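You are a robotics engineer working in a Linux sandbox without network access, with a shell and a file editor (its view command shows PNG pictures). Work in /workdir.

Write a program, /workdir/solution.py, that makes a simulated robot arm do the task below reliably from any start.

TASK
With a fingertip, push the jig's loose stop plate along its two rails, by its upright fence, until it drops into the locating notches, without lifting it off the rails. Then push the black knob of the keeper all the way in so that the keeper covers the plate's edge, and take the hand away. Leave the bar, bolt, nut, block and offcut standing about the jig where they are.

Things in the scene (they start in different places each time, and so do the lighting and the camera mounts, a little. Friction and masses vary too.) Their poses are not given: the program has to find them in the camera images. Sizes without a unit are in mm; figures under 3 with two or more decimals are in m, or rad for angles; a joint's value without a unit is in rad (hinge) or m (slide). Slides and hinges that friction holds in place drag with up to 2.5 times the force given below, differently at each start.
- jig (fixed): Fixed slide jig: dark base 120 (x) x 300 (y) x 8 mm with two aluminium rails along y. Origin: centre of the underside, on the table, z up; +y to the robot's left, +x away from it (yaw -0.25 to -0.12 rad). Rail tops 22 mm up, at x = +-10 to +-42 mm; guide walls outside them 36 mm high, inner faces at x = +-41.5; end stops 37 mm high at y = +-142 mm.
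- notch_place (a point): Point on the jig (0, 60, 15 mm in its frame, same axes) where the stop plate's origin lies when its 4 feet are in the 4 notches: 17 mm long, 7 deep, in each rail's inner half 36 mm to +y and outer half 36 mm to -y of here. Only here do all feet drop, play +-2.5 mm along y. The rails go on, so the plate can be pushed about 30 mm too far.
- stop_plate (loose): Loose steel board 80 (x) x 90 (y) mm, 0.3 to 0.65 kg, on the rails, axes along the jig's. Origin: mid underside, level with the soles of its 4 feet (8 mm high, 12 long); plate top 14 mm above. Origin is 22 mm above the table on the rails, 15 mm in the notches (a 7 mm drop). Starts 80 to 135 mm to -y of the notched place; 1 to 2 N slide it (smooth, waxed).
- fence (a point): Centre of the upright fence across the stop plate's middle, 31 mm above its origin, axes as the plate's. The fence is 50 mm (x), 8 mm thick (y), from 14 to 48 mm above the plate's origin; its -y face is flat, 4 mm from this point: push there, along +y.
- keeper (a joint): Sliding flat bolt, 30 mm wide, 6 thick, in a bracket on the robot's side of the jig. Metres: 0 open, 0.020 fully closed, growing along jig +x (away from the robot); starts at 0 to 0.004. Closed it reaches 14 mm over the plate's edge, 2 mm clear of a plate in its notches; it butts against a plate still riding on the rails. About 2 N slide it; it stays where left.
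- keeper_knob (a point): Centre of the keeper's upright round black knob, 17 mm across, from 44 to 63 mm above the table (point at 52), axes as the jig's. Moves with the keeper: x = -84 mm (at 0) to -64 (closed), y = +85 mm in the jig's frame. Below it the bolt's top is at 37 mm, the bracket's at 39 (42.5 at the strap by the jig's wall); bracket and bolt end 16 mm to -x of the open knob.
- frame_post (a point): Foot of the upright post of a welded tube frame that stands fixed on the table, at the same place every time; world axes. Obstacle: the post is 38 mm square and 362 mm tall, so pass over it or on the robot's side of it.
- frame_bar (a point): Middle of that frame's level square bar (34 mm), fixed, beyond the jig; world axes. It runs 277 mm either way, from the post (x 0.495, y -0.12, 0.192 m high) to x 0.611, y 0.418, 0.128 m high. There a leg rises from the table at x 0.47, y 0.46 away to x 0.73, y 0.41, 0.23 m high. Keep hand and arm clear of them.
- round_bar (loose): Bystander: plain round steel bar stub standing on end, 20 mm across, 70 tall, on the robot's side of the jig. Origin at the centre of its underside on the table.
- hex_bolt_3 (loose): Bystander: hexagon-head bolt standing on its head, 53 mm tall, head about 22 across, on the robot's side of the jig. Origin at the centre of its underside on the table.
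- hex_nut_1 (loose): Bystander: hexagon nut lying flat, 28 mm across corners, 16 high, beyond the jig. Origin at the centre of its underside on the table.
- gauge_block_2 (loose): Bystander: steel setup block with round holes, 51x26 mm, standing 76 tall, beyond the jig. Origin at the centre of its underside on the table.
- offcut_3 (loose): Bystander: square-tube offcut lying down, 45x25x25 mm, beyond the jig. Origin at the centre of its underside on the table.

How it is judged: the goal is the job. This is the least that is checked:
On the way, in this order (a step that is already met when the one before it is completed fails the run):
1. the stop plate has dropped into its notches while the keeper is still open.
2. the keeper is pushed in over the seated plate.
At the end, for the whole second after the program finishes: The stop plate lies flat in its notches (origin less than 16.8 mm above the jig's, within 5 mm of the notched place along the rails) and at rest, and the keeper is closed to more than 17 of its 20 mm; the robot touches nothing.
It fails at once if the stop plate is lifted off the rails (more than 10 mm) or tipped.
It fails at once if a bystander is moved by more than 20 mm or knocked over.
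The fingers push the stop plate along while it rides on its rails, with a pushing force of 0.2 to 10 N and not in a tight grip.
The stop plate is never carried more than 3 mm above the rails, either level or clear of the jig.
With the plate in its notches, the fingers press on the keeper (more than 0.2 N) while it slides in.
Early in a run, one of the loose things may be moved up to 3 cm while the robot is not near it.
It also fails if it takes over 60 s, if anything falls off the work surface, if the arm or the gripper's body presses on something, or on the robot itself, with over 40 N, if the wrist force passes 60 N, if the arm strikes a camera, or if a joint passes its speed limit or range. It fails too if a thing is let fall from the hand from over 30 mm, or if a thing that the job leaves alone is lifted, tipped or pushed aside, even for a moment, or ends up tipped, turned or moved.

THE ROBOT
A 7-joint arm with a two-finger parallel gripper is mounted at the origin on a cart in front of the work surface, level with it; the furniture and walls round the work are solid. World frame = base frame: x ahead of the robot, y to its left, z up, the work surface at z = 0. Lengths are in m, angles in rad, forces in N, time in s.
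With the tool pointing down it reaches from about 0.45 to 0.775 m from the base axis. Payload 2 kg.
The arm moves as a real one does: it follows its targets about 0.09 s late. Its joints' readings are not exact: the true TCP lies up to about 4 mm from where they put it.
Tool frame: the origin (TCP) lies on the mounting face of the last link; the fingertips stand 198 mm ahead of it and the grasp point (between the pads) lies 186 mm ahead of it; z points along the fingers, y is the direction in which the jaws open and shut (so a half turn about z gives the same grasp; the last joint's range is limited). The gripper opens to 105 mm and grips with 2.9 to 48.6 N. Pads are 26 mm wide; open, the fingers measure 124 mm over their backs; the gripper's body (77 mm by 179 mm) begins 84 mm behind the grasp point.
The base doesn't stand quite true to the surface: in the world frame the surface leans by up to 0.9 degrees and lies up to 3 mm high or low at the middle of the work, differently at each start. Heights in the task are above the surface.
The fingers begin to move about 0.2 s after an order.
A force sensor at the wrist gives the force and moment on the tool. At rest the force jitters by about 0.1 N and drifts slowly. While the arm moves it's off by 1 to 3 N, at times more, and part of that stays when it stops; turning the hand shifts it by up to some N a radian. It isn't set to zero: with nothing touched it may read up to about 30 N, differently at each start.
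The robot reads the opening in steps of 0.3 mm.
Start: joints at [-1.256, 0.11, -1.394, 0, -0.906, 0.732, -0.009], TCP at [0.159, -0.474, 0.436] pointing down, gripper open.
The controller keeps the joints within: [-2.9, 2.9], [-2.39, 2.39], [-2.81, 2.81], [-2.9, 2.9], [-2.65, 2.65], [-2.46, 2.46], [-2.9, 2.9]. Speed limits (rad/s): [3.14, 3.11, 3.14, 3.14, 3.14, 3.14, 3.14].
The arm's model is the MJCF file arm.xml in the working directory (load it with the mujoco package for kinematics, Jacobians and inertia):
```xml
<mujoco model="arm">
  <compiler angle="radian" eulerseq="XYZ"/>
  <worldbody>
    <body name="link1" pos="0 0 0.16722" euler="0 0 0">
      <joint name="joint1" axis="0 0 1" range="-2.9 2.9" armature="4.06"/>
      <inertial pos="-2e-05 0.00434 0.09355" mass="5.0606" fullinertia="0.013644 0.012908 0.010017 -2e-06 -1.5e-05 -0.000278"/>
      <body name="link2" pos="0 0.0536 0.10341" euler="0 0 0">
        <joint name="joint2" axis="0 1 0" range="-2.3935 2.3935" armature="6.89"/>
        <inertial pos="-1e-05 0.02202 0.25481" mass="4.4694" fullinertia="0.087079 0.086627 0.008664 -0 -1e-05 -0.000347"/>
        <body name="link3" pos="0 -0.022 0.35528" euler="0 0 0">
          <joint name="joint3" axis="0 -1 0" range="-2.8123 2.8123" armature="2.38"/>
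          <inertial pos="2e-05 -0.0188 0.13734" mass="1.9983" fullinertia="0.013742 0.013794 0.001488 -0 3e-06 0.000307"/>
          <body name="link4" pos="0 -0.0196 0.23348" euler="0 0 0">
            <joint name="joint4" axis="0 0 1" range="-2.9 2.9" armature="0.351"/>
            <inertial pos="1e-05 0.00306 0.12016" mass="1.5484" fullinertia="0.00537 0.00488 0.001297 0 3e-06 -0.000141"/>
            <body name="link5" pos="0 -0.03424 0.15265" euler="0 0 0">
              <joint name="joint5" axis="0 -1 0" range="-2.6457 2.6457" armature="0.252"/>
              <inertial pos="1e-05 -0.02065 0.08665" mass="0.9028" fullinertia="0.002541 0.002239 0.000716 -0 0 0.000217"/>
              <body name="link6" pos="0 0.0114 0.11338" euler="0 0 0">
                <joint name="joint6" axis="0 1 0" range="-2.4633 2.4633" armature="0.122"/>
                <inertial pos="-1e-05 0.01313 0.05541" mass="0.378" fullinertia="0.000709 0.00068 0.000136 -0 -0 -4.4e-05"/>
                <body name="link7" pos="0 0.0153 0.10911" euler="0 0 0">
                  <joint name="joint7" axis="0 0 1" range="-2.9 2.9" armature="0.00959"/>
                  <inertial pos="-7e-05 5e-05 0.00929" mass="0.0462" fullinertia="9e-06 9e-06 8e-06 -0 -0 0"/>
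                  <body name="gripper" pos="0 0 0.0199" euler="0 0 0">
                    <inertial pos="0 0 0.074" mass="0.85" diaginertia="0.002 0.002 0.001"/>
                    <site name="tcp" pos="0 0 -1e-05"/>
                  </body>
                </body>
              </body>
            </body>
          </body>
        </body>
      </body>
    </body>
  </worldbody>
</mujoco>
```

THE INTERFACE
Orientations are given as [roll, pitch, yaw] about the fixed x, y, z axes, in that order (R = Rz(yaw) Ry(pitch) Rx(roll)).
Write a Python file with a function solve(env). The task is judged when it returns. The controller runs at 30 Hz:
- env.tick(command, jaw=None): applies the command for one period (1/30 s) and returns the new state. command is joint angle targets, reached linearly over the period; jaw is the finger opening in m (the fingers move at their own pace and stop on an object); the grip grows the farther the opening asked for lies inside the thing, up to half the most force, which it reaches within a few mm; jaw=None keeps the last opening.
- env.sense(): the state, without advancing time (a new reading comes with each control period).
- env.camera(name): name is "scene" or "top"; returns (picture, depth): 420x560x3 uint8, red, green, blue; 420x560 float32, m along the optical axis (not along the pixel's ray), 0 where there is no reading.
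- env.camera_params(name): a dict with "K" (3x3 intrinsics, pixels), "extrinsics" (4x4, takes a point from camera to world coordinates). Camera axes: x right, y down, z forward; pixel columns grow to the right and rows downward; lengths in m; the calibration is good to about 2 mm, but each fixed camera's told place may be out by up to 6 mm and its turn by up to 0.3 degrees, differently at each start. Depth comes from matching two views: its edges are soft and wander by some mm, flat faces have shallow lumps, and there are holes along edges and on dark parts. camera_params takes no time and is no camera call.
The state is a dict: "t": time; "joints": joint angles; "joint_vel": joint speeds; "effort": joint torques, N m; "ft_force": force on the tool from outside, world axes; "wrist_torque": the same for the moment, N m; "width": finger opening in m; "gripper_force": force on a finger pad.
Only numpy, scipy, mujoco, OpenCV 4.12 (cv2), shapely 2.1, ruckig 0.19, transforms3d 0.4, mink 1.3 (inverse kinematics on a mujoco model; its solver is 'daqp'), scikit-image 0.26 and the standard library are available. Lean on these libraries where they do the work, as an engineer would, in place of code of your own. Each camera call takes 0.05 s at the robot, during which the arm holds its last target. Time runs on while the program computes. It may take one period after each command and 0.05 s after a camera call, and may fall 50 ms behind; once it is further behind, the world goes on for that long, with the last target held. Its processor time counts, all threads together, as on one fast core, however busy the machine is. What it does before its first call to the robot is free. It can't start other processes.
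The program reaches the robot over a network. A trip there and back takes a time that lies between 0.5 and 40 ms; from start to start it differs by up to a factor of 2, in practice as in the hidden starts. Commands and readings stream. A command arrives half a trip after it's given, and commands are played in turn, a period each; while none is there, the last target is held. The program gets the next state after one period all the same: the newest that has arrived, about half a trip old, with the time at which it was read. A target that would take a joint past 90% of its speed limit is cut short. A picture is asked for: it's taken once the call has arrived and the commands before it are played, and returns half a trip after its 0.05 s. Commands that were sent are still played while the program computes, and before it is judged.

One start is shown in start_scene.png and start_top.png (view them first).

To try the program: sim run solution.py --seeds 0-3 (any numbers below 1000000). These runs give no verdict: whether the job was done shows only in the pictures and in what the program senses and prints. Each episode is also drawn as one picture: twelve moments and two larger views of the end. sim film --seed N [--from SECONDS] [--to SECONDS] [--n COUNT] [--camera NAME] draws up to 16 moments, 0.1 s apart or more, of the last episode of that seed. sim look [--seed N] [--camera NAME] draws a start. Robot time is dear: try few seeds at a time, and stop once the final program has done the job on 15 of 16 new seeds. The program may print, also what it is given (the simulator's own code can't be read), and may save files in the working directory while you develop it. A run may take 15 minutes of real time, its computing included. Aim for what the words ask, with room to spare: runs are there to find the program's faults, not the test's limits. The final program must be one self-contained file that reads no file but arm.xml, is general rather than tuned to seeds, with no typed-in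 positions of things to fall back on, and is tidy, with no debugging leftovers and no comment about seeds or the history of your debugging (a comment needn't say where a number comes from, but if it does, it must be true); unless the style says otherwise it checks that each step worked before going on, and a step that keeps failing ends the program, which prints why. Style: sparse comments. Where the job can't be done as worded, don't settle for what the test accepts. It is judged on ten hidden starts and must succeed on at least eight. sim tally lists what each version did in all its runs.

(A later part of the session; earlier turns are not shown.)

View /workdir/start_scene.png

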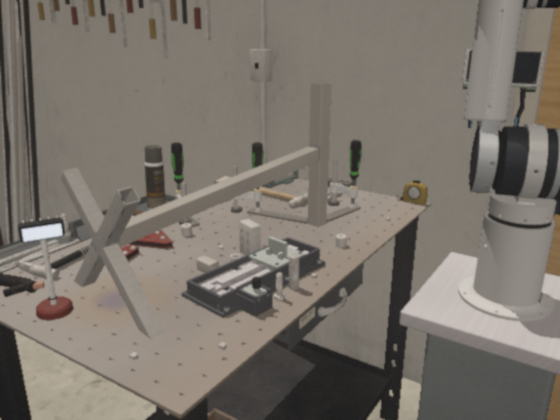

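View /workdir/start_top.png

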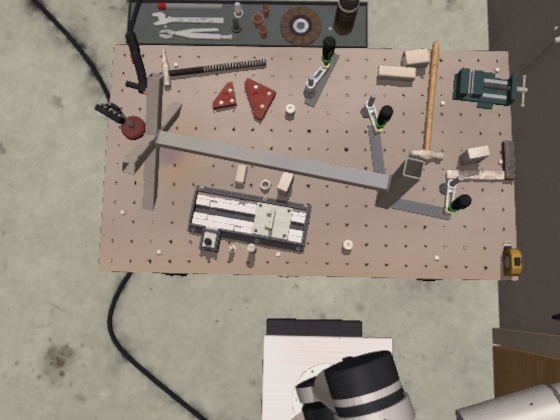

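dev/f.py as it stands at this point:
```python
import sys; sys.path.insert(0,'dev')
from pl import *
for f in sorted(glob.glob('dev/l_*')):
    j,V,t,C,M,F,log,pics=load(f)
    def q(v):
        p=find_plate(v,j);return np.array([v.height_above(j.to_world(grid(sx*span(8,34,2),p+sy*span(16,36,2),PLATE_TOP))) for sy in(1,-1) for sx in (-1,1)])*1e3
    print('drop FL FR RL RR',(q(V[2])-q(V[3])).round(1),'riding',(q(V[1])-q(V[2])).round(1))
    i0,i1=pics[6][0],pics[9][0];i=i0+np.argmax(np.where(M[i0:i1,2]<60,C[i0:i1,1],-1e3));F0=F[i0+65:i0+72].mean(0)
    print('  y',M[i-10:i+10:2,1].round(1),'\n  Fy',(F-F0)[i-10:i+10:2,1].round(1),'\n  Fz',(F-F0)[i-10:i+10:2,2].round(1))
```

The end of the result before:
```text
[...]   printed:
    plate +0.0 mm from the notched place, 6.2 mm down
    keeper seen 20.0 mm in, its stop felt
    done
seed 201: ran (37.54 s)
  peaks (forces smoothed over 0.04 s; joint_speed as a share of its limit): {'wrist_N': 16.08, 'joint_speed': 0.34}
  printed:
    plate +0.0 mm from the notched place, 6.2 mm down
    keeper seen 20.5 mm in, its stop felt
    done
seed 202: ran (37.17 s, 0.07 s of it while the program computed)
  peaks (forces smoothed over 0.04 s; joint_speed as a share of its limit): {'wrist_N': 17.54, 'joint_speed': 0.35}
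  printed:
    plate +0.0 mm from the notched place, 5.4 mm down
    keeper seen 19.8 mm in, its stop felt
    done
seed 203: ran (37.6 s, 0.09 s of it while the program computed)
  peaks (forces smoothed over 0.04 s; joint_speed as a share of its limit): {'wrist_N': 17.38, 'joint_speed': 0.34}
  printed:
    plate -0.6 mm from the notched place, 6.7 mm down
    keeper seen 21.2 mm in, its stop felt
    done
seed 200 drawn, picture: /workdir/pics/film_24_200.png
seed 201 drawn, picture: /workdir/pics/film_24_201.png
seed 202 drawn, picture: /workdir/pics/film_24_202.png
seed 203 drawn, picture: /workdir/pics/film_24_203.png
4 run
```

```bash
cd /workdir; sim run solution.py --seeds 204-209 | grep -v drawn; sim run solution.py --seeds 210-215 | grep -v drawn; ls pics | tail -30
```

```text
seed 204: ran (38.25 s)
  peaks (forces smoothed over 0.04 s; joint_speed as a share of its limit): {'wrist_N': 15.79, 'joint_speed': 0.35}
  printed:
    plate +0.2 mm from the notched place, 6.2 mm down
    keeper seen 21.2 mm in, its stop felt
    done
seed 205: ran (37.6 s)
  peaks (forces smoothed over 0.04 s; joint_speed as a share of its limit): {'wrist_N': 17.15, 'joint_speed': 0.34}
  printed:
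    plate -0.6 mm from the notched place, 5.6 mm down
    keeper seen 20.8 mm in, its stop felt
    done
seed 206: ran (37.98 s, 0.05 s of it while the program computed)
  peaks (forces smoothed over 0.04 s; joint_speed as a share of its limit): {'wrist_N': 17.12, 'joint_speed': 0.34}
  printed:
    plate -0.3 mm from the notched place, 7.1 mm down
    keeper seen 20.8 mm in, its stop felt
    done
seed 207: ran (38.58 s)
  peaks (forces smoothed over 0.04 s; joint_speed as a share of its limit): {'wrist_N': 17.77, 'joint_speed': 0.35}
  printed:
    plate +0.2 mm from the notched place, 7.7 mm down
    keeper seen 21.2 mm in, its stop felt
    done
seed 208: ran (37.11 s)
  peaks (forces smoothed over 0.04 s; joint_speed as a share of its limit): {'wrist_N': 16.25, 'joint_speed': 0.35}
  printed:
    plate -0.1 mm from the notched place, 4.8 mm down
    keeper seen 20.8 mm in, its stop felt
    done
seed 209: ran (36.88 s)
  peaks (forces smoothed over 0.04 s; joint_speed as a share of its limit): {'wrist_N': 16.64, 'joint_speed': 0.35}
  printed:
    plate +0.4 mm from the notched place, 8.3 mm down
    keeper seen 20.2 mm in, its stop felt
    done
6 run
seed 210: ran (37.68 s)
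  peaks (forces smoothed over 0.04 s; joint_speed as a share of its limit): {'wrist_N': 16.85, 'joint_speed': 0.35}
  printed:
    plate +0.3 mm from the notched place, 8.1 mm down
    keeper seen 20.0 mm in, its stop felt
    done
seed 211: ran (36.16 s, 0.06 s of it while the program computed)
  peaks (forces smoothed over 0.04 s; joint_speed as a share of its limit): {'wrist_N': 17.51, 'joint_speed': 0.35}
  printed:
    plate -0.1 mm from the notched place, 6.0 mm down
    keeper seen 21.2 mm in, its stop felt
    done
seed 212: ran (37.21 s, 0.06 s of it while the program computed)
  peaks (forces smoothed over 0.04 s; joint_speed as a share of its limit): {'wrist_N': 17.68, 'joint_speed': 0.35}
  printed:
    plate +2.6 mm from the notched place, 8.0 mm down
    keeper seen 19.5 mm in, its stop felt
    done
seed 213: ran (38.51 s, 0.05 s of it while the program computed)
  peaks (forces smoothed over 0.04 s; joint_speed as a share of its limit): {'wrist_N': 16.17, 'joint_speed': 0.35}
  printed:
    plate -1.2 mm from the notched place, 7.0 mm down
    keeper seen 20.0 mm in, its stop felt
    done
seed 214: ran (37.93 s)
  peaks (forces smoothed over 0.04 s; joint_speed as a share of its limit): {'wrist_N': 18.14, 'joint_speed': 0.35}
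  printed:
    plate -0.1 mm from the notched place, 6.7 mm down
    keeper seen 20.8 mm in, its stop felt
    done
seed 215: ran (37.05 s)
  peaks (forces smoothed over 0.04 s; joint_speed as a share of its limit): {'wrist_N': 18.06, 'joint_speed': 0.34}
  printed:
    plate -0.1 mm from the notched place, 7.0 mm down
    keeper seen 20.8 mm in, its stop felt
    done
6 run
film_11_0.png
film_15_1.png
film_15_2.png
film_15_3.png
film_15_4.png
film_19_100.png
film_19_101.png
film_19_102.png
film_19_103.png
film_20_100.png
film_24_200.png
film_24_201.png
film_24_202.png
film_24_203.png
film_30_204.png
film_30_205.png
film_30_206.png
film_30_207.png
film_30_208.png
film_30_209.png
film_36_210.png
film_36_211.png
film_36_212.png
film_36_213.png
film_36_214.png
film_36_215.png
look_1.png
part_0_100.png
```

```bash
cd /workdir; python3 - <<'E'
import cv2,glob,numpy as np
T=[]
for f in sorted(glob.glob('pics/film_*_2??.png'),key=lambda s:s[-7:]):
    im=cv2.imread(f)
    a=cv2.resize(im[108:180,88:184],(240,180),interpolation=cv2.INTER_CUBIC);b=cv2.resize(im[675+216:675+360,600+176:600+368],(240,180),interpolation=cv2.INTER_CUBIC)
    t=cv2.convertScaleAbs(np.hstack([a,b]),alpha=1.4);cv2.putText(t,f[-7:-4],(2,14),0,.5,(0,255,255));T.append(t)
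cv2.imwrite('dev/m.png',np.vstack([np.hstack(T[i:i+4]) for i in range(0,16,4)]))
E
cat solution.py dev/wrap.txt > dev/t.py; sim run dev/t.py --seeds 212; python3 dev/pl.py;  python3 dev/f.py | tail -4
```

View /workdir/dev/m.png

View /workdir/dev/a.png

```text
seed 212: ran (37.21 s, 0.06 s of it while the program computed)
  peaks (forces smoothed over 0.04 s; joint_speed as a share of its limit): {'wrist_N': 17.68, 'joint_speed': 0.35}
  printed:
    plate +2.6 mm from the notched place, 8.0 mm down
    keeper seen 19.5 mm in, its stop felt
    done
    /workdir/dev/l_1799224492297043061.pkl
seed 212 drawn, picture: /workdir/pics/film_37_212.png
1 run
drop FL FR RL RR [8.  7.7 9.4 8.1] riding [ 0.5  0.3 -3.9  0.4]
  y [42.8 43.8 44.  44.  44.  44.  44.  44.  44.  44. ] 
  Fy [ 0.3  0.2  0.2 -0.   0.1 -0.2 -0.1 -0.1  0.1 -0.2] 
  Fz [0.9 0.2 0.2 0.2 0.1 0.2 0.2 0.2 0.1 0.2]
```

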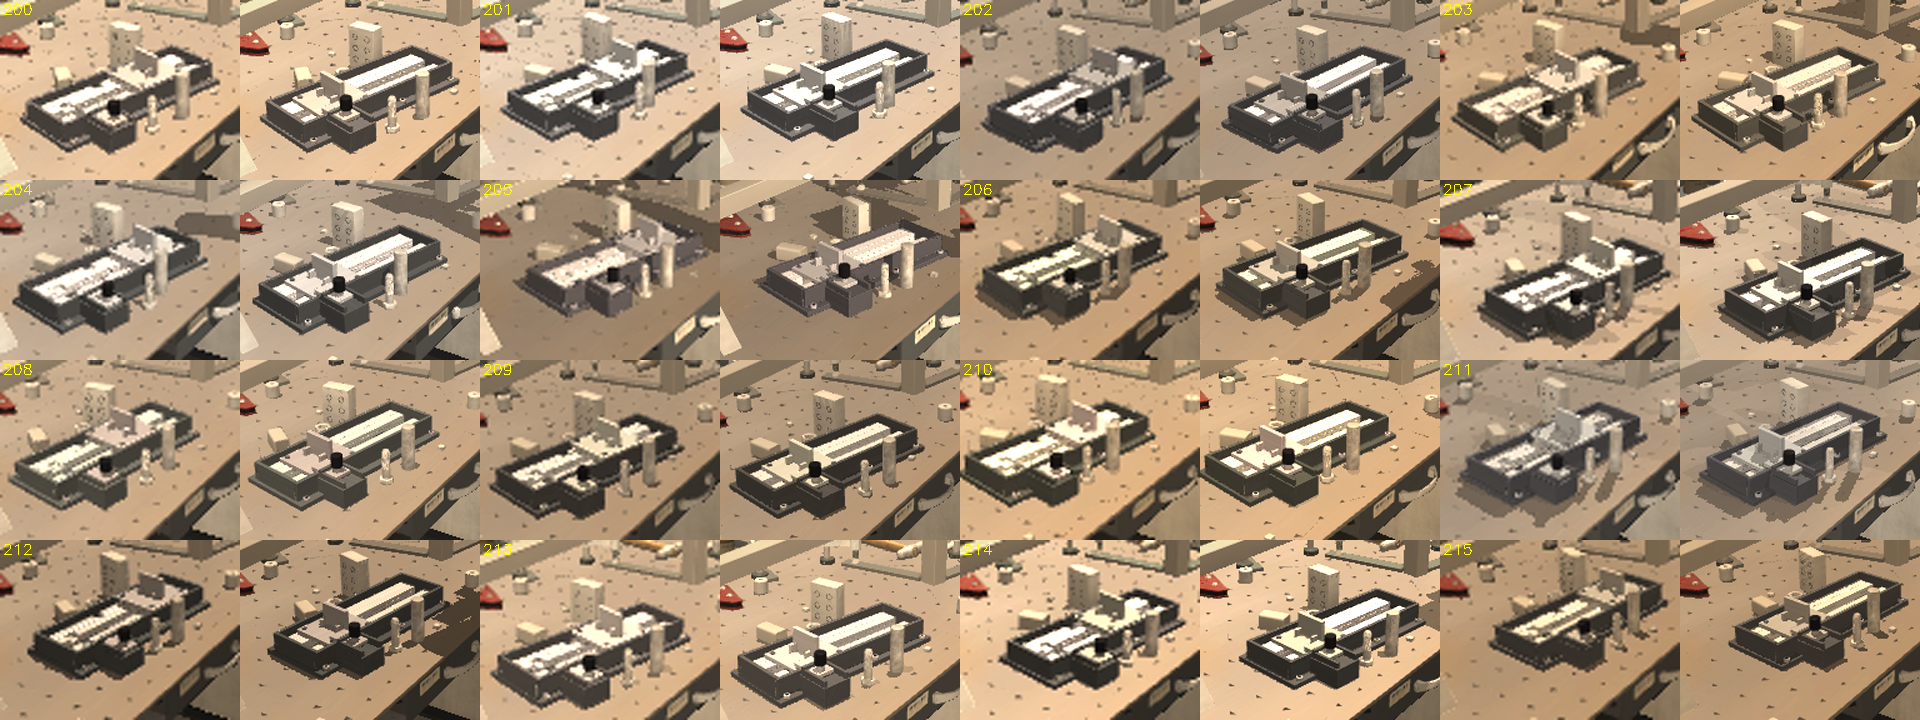

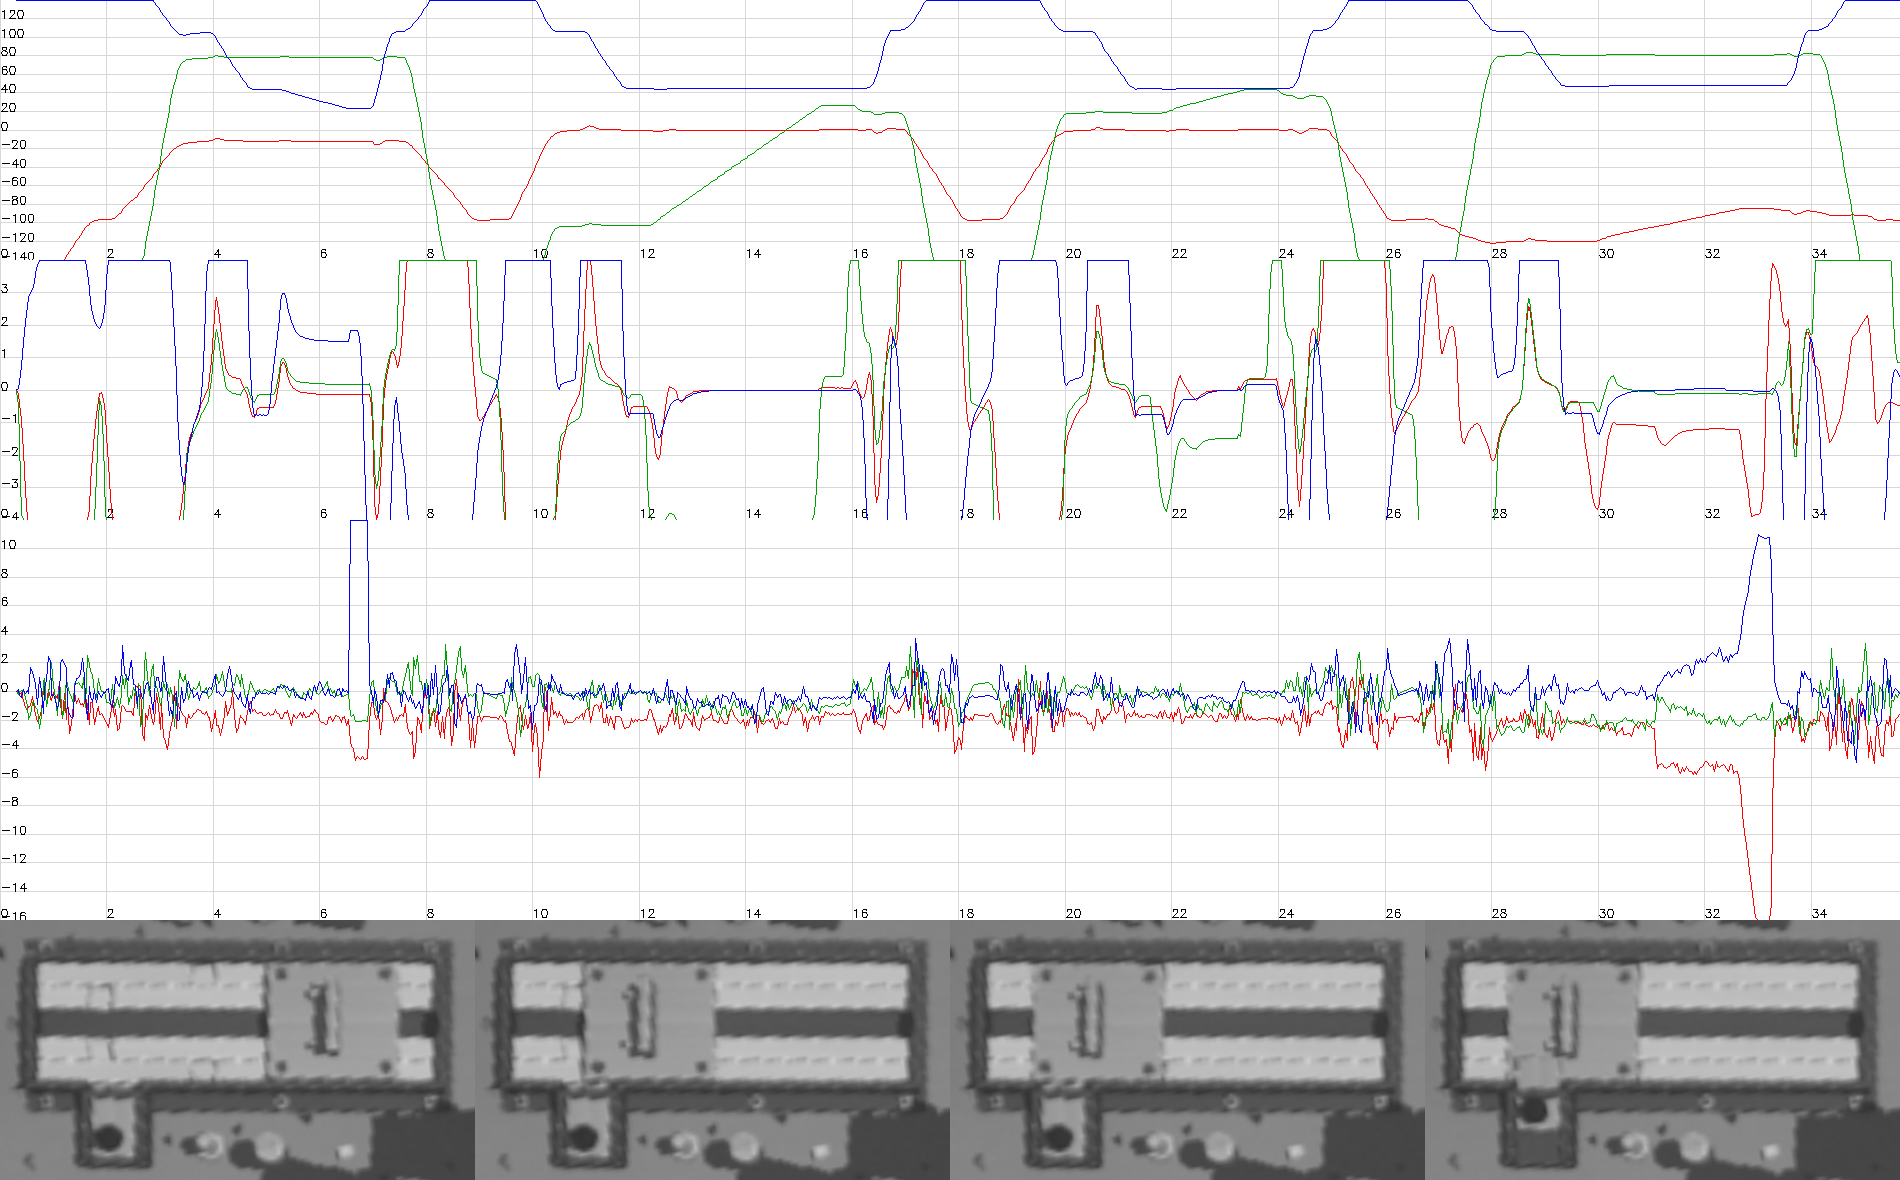

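```bash
cd /workdir; cat solution.py; sim tally
```

```text
"""Push the stop plate into its notches, then slide the keeper over it.

The top camera measures plate and knob relative to the jig. Its offset from the arm is taken
out by touching the rails (height) and by a first push that stops short (along the rails).
"""
from dataclasses import dataclass

import cv2
import mink
import mujoco
import numpy as np
from ruckig import InputParameter, Ruckig, Trajectory
from scipy.ndimage import map_coordinates
from scipy.optimize import minimize

DT = 1 / 30
MM = 1e-3

# Jig frame, m.
RAIL_TOP = 22 * MM
PLATE_TOP = 36 * MM
NOTCH_Y = 60 * MM
NOTCH_PLAY = 2.5 * MM
NOTCH_DEPTH = 7 * MM
FENCE_HALF = 4 * MM
KNOB_OPEN_X = -84 * MM
KNOB_Y = 85 * MM
KNOB_Z = 52 * MM
KNOB_RADIUS = 8.5 * MM
KEEPER_TRAVEL = 20 * MM
BASE_SCREWS = np.array([(x, y, 12) for x in (-54, 54) for y in (-135, -30, 135)]) * MM
PLATE_SCREWS = np.array([(x, y, 0) for x in (-32, 32) for y in (-36, 36)]) * MM

# Hand and motion.
TIP_AHEAD = 198 * MM
FINGER_HALF = 9.5 * MM
JAW = 1 * MM
LOOKOUT = np.array([0.31, -0.11, 0.20])  # out of the camera's way, on the near side of the post
HOVER = 105 * MM
FENCE_PUSH_Z = 44 * MM
KNOB_PUSH_Z = 47 * MM
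BACK_OFF = 8 * MM
DOUBT = 18 * MM  # allowance for the camera-to-arm offset until it is measured
TRIES = 3
LAST_START = 48.0  # s; no step is begun later than this


class Failure(Exception):
    pass


def grid(xs, ys, z):
    x, y = np.meshgrid(xs, ys, indexing="ij")
    return np.stack([x, y, np.full_like(x, z)], axis=-1)


def span(low, high, step):
    """Evenly spaced values, given in mm and returned in m."""
    return np.arange(low, high + step / 2, step) * MM


def correlation(a, b):
    a, b = a - a.mean(), b - b.mean()
    return float((a * b).sum() / (np.linalg.norm(a) * np.linalg.norm(b) + 1e-9))


@dataclass
class Jig:
    origin: np.ndarray
    yaw: float

    @property
    def axes(self):
        c, s = np.cos(self.yaw), np.sin(self.yaw)
        return np.array([[c, -s, 0], [s, c, 0], [0, 0, 1]])

    def to_world(self, points):
        return np.asarray(points) @ self.axes.T + self.origin

    def to_local(self, points):
        return (np.asarray(points) - self.origin) @ self.axes


class View:
    """A few top-camera frames, averaged and sampled at world points."""

    def __init__(self, env, frames=3):
        params = env.camera_params("top")
        self.K, self.pose = params["K"], params["extrinsics"]
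        pictures, depths = zip(*(env.camera("top") for _ in range(frames)))
        grey = [cv2.cvtColor(p, cv2.COLOR_RGB2GRAY) for p in pictures]
        self.grey = np.mean(grey, axis=0, dtype=np.float32)
        self.depth = np.sum(depths, axis=0) / np.maximum(np.count_nonzero(depths, axis=0), 1)

    def sample(self, image, points, order=1):
        local = (points - self.pose[:3, 3]) @ self.pose[:3, :3]
        pixel = local @ self.K.T / local[..., 2:]
        return map_coordinates(image, [pixel[..., 1], pixel[..., 0]], order=order, mode="nearest")

    def brightness(self, points):
        return self.sample(self.grey, points)

    def height_above(self, points):
        """Median height of the seen surface over the given points."""
        depth = self.sample(self.depth, points, order=0)
        expected = (points - self.pose[:3, 3]) @ self.pose[:3, 2]
        if np.mean(depth > 0) < 0.3:
            raise Failure("too few depth readings on the jig")
        return float(np.median((expected - depth)[depth > 0]))


def bright_ring(r):
    return np.exp(-0.5 * ((r - 3.3 * MM) / (1.5 * MM)) ** 2)


def dark_dot(r):
    return -np.exp(-0.5 * (r / (2.5 * MM)) ** 2)


def find_jig(view):
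    """Match the pattern of bright rails and dark surround, then centre on the base's screws."""
    def pattern(points):
        x, y = np.abs(points[..., 0]), np.abs(points[..., 1])
        return ((x > 10 * MM) & (x < 41.5 * MM) & (y < 142 * MM)).astype(np.float32)

    table = grid(span(150, 651, 3), span(-150, 651, 3), RAIL_TOP)
    coarse = grid(span(-57, 57, 3), span(-150, 150, 3), RAIL_TOP)
    candidates = []
    for yaw in np.arange(-0.28, -0.08, 0.03):
        turned = Jig(np.zeros(3), yaw).to_world(table)
        scores = cv2.matchTemplate(view.brightness(turned), pattern(coarse), cv2.TM_CCOEFF_NORMED)
        row, column = np.unravel_index(scores.argmax(), scores.shape)
        centre = turned[row + coarse.shape[0] // 2, column + coarse.shape[1] // 2]
        candidates.append((scores.max(), centre[0], centre[1], yaw))
    guess = np.array(max(candidates)[1:])

    fine = grid(span(-56.25, 56.25, 1.5), span(-149, 149, 2), RAIL_TOP)
    template = pattern(fine)

    def mismatch(pose):
        jig = Jig(np.array([pose[0], pose[1], 0]), pose[2])
        return -correlation(view.brightness(jig.to_world(fine)), template)

    simplex = guess + np.vstack([np.zeros(3), np.diag([2 * MM, 2 * MM, 0.015])])
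    fit = minimize(mismatch, guess, method="Nelder-Mead",
                   options={"initial_simplex": simplex, "xatol": 1e-4, "fatol": 1e-4})
    if -fit.fun < 0.6:
        raise Failure(f"jig not found (match {-fit.fun:.2f})")
    jig = Jig(np.array([fit.x[0], fit.x[1], 0]), fit.x[2])

    # Slide along the line of sight to the height that the depth picture gives the rails.
    rails = grid(np.r_[span(-38, -14, 2), span(14, 38, 2)], span(60, 125, 2), RAIL_TOP)
    rise = view.height_above(jig.to_world(rails))
    sight = view.pose[:3, 3] - jig.to_world([0, 0, RAIL_TOP])
    jig.origin = jig.origin + sight * rise / sight[2]

    shift = screw_shift(view, jig, BASE_SCREWS, bright_ring, spread=1.5 * MM)
    jig.origin = jig.to_world([0, shift, 0])
    return jig


def best_match(view, jig, centre, xs, ys, radius, profile):
    """Search xs, ys (mm) about centre for a round mark with this radial profile: (score, dx, dy)."""
    step = 0.25
    patch = span(-radius, radius, step)
    template = profile(np.linalg.norm(grid(patch, patch, 0.0), axis=-1)).astype(np.float32)
    area = grid(span(xs[0] - radius, xs[1] + radius, step), span(ys[0] - radius, ys[1] + radius, step), 0.0)
    scores = cv2.matchTemplate(view.brightness(jig.to_world(area + centre)), template, cv2.TM_CCOEFF_NORMED)
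    row, column = np.unravel_index(scores.argmax(), scores.shape)
    return scores.max(), (xs[0] + row * step) * MM, (ys[0] + column * step) * MM


def screw_shift(view, jig, screws, profile, spread):
    """How far along the rails the screw heads are seen from where they were expected."""
    shifts = np.array([best_match(view, jig, s, (-3.5, 3.5), (-6, 6), 6, profile)[2] for s in screws])
    agreeing = shifts[np.abs(shifts - np.median(shifts)) < spread]
    if 2 * len(agreeing) < len(shifts):
        raise Failure("the screw heads are not where they should be in the picture")
    return agreeing.mean()


def find_plate(view, jig, top=PLATE_TOP):
    """The plate's place along the rails: where it hides the gap between them, refined by its screws."""
    ys = span(-138, 138, 1)
    strip = view.brightness(jig.to_world(grid(span(-5, 5, 1), ys, top))).mean(axis=0)
    places = span(-96, 96, 1)
    scores = [correlation(strip, (np.abs(ys - y) < 44.5 * MM) * 1.0) for y in places]
    if max(scores) < 0.5:
        raise Failure(f"stop plate not found (match {max(scores):.2f})")
    y = places[np.argmax(scores)]
    # The plate can sit askew by a couple of degrees between the guide walls.
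    return y + screw_shift(view, jig, PLATE_SCREWS + [0, y, top], dark_dot, spread=3 * MM)


def find_keeper(view, jig):
    """How far the keeper is closed, from its black knob."""
    score, travel, _ = best_match(view, jig, [KNOB_OPEN_X, KNOB_Y, KNOB_Z], (-5, 25), (-4, 4), 11.5,
                                  lambda r: r > KNOB_RADIUS)
    if score < 0.4:
        raise Failure(f"keeper knob not found (match {score:.2f})")
    return travel


def plate_height(view, jig, plate):
    """Height of the plate's top on either side of the fence; only differences are dependable."""
    top = grid(np.r_[span(-34, -16, 2), span(16, 34, 2)],
               plate + np.r_[span(-34, -18, 2), span(22, 36, 2)], PLATE_TOP)
    return PLATE_TOP + view.height_above(jig.to_world(top))


class Arm:
    """Straight-line moves of the fingertip, with the tool pointing down."""

    def __init__(self, env):
        self.env = env
        self.model = mujoco.MjModel.from_xml_path("arm.xml")
        self.data = mujoco.MjData(self.model)
        self.state = env.sense()
        self.config = mink.Configuration(self.model, np.array(self.state["joints"]))
        self.reach = mink.FrameTask("tcp", "site", position_cost=10.0, orientation_cost=3.0)
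        self.posture = mink.PostureTask(self.model, cost=0.02 * np.array([0.01, 1, 1, 1, 1, 1, 0.01]))
        self.posture.set_target(self.config.q)
        self.limits = [mink.ConfigurationLimit(self.model)]
        self.target = self.tip()
        x_axis = self.data.site("tcp").xmat.reshape(3, 3)[:, 0]
        self.yaw = np.arctan2(x_axis[1], x_axis[0])

    def tip(self):
        self.data.qpos[:] = self.state["joints"]
        mujoco.mj_kinematics(self.model, self.data)
        tcp = self.data.site("tcp")
        return tcp.xpos + TIP_AHEAD * tcp.xmat.reshape(3, 3)[:, 2]

    def step(self, target, yaw):
        turn = mink.SO3.from_rpy_radians(np.pi, 0.0, yaw)
        self.reach.set_target(mink.SE3.from_rotation_and_translation(turn, target + [0, 0, TIP_AHEAD]))
        for _ in range(2):
            velocity = mink.solve_ik(self.config, [self.reach, self.posture], DT, "daqp", limits=self.limits)
            self.config.integrate_inplace(velocity, DT)
        if np.linalg.norm(self.reach.compute_error(self.config)[:3]) > 2 * MM:
            raise Failure(f"cannot reach {np.round(target, 3)}")
        self.target, self.yaw = target, yaw
        self.state = self.env.tick(self.config.q, jaw=JAW)

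    def hold(self, seconds):
        """Stand still; return the force read towards the end."""
        forces = []
        for _ in range(round(seconds / DT)):
            self.step(self.target, self.yaw)
            forces.append(self.state["ft_force"])
        return np.mean(forces[-3:], axis=0)

    def move(self, goal, yaw=None, speed=0.35, stop=None):
        """Move in a straight line; return True if stop() ended the move early."""
        start = np.r_[self.target, self.yaw]
        change = np.r_[goal, self.yaw if yaw is None else yaw] - start
        length = max(np.linalg.norm(change[:3]), 0.2 * abs(change[3]), 1e-6)
        plan, path = InputParameter(1), Trajectory(1)
        plan.current_position, plan.target_position = [0.0], [length]
        plan.max_velocity, plan.max_acceleration, plan.max_jerk = [speed], [1.2], [10.0]
        Ruckig(1).calculate(plan, path)
        for t in np.arange(DT, path.duration + DT, DT):
            pose = start + change * path.at_time(min(t, path.duration))[0][0] / length
            self.step(pose[:3], pose[3])
            if stop and stop():
                return True
        return False

    def press(self, goal, speed, limit):
        """Move until the force against the motion has risen by limit; return the tip's place then, or None."""
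        direction = (goal - self.target) / np.linalg.norm(goal - self.target)
        rest = self.hold(0.3)
        while self.move(goal, speed=speed, stop=lambda: (rest - self.state["ft_force"]) @ direction > limit):
            contact = self.tip()
            if (rest - self.hold(0.15)) @ direction > 0.7 * limit:  # a passing spike is not a contact
                return contact
        return None


class Job:
    def __init__(self, env):
        self.env = env
        self.arm = Arm(env)
        self.view = View(env)
        self.jig = find_jig(self.view)
        self.along = np.pi + self.jig.yaw  # a finger's back faces along the rails
        self.offset = np.zeros(3)  # where the arm reads a point of the jig, less where the camera sees it
        self.aim = NOTCH_Y
        self.riding_height = plate_height(self.view, self.jig, find_plate(self.view, self.jig))

    def point(self, x, y, z):
        return self.jig.to_world(self.offset + [x, y, z])

    def look(self):
        """Take the hand up and away, and renew the view."""
        arm = self.arm
        arm.move(np.r_[arm.target[:2], max(arm.target[2], self.point(0, 0, HOVER)[2])])
        arm.move(LOOKOUT, self.along)
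        arm.hold(0.1)
        self.view = View(self.env)

    def descend(self, x, y, z, yaw):
        self.arm.move(self.point(x, y, HOVER), yaw)
        if self.arm.press(self.point(x, y, z), speed=0.08, limit=10.0) is not None:
            raise Failure("the fingers met something on the way down")

    def push_plate(self, plate, goal, margin, speed):
        """Push the plate towards goal, see where it went, and learn the offset along the rails."""
        arm, behind = self.arm, FENCE_HALF + FINGER_HALF
        if plate < NOTCH_Y - 2 * NOTCH_PLAY:
            self.riding_height = plate_height(self.view, self.jig, plate)
        self.descend(0, plate - behind - margin, FENCE_PUSH_Z, self.along)
        if arm.press(self.point(0, goal - behind, FENCE_PUSH_Z), speed, limit=6.0) is None:
            arm.hold(0.4)
        reached = self.jig.to_local(arm.tip())[1] + behind
        arm.move(arm.target - self.jig.axes[:, 1] * BACK_OFF, speed=0.05)
        self.look()
        plate = find_plate(self.view, self.jig)
        if abs(reached - plate) > DOUBT + 5 * MM:
            raise Failure("the plate did not follow the finger")
        self.offset[1] = reached - plate
        return plate

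    def touch_rails(self):
        x, y = -12 * MM, 78 * MM  # bare rail, beyond the plate and off the gap
        self.descend(x, y, RAIL_TOP + 22 * MM, self.along)
        contact = self.arm.press(self.point(x, y, RAIL_TOP - 22 * MM), speed=0.015, limit=4.0)
        if contact is None:
            raise Failure("did not feel the rails")
        self.offset[2] = self.jig.to_local(contact)[2] - RAIL_TOP
        self.look()

    def bring_plate_near(self):
        plate = find_plate(self.view, self.jig)
        self.push_plate(plate, NOTCH_Y - NOTCH_PLAY - DOUBT, margin=DOUBT + 4 * MM, speed=0.04)

    def seat_plate(self):
        # Stop by position: pushing on against the notches' ends would tip the plate at a few newtons.
        plate = find_plate(self.view, self.jig)
        if plate > NOTCH_Y + NOTCH_PLAY + MM:
            raise Failure("the plate is past its notches")
        plate = self.push_plate(plate, self.aim, margin=BACK_OFF, speed=0.015)
        drop = self.riding_height - plate_height(self.view, self.jig, plate)
        plate = find_plate(self.view, self.jig, PLATE_TOP - drop)
        report = f"plate {(plate - NOTCH_Y) / MM:+.1f} mm from the notched place, {drop / MM:.1f} mm down"
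        if abs(plate - NOTCH_Y) > NOTCH_PLAY + MM or drop < NOTCH_DEPTH / 2:
            self.aim += MM
            raise Failure(report)
        print(report)

    def close_keeper(self):
        arm, behind = self.arm, KNOB_OPEN_X - KNOB_RADIUS - FINGER_HALF
        travel = find_keeper(self.view, self.jig)
        self.descend(behind + travel - DOUBT, KNOB_Y, KNOB_PUSH_Z, self.along + np.pi / 2)
        stop = arm.press(self.point(behind + KEEPER_TRAVEL + DOUBT, KNOB_Y, KNOB_PUSH_Z), speed=0.012, limit=11.0)
        arm.move(arm.target - self.jig.axes[:, 0] * BACK_OFF, speed=0.05)
        self.look()
        travel = find_keeper(self.view, self.jig)
        report = f"keeper seen {travel / MM:.1f} mm in, its stop {'not felt' if stop is None else 'felt'}"
        if stop is None or travel < KEEPER_TRAVEL - 2.5 * MM:
            raise Failure(report)
        print(report)

    def attempt(self, step):
        for _ in range(TRIES):
            if self.arm.state["t"] > LAST_START:
                raise Failure(f"no time left for {step.__name__}")
            try:
                step()
                return
            except Failure as why:
                print(f"{step.__name__} failed: {why}")
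                self.look()
        raise Failure(f"{step.__name__} failed {TRIES} times")

    def run(self):
        self.arm.move(LOOKOUT, self.along)
        for step in (self.touch_rails, self.bring_plate_near, self.seat_plate, self.close_keeper):
            self.attempt(step)


def solve(env):
    try:
        Job(env).run()
        print("done")
    except Failure as why:
        print(f"gave up: {why}")
version 1, dev/grab.py: 4 runs, on seeds 0-3; peak wrist force 0 N, highest fall 0 mm, largest shift of a thing to be left alone 0 mm
version 2, dev/grab.py: 6 runs, on seeds 4-9; peak wrist force 0 N, highest fall 0 mm, largest shift of a thing to be left alone 0 mm
version 3, dev/t.py: 1 runs, on seeds 0; peak wrist force 17 N, highest fall 1 mm, largest shift of a thing to be left alone 0 mm
version 4, dev/t.py: 4 runs, on seeds 1-4; peak wrist force 19 N, highest fall 3 mm, largest shift of a thing to be left alone 0 mm
version 5, solution.py: 4 runs, on seeds 100-103; peak wrist force 18 N, highest fall 2 mm, largest shift of a thing to be left alone 0 mm
version 6, dev/t.py: 1 runs, on seeds 100; peak wrist force 17 N, highest fall 1 mm, largest shift of a thing to be left alone 0 mm
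version 7, solution.py as it stands: 16 runs, on seeds 200-215; peak wrist force 18 N, highest fall 2 mm, largest shift of a thing to be left alone 0 mm
version 8, dev/t.py: 1 runs, on seeds 212; peak wrist force 18 N, highest fall 2 mm, largest shift of a thing to be left alone 0 mm
```

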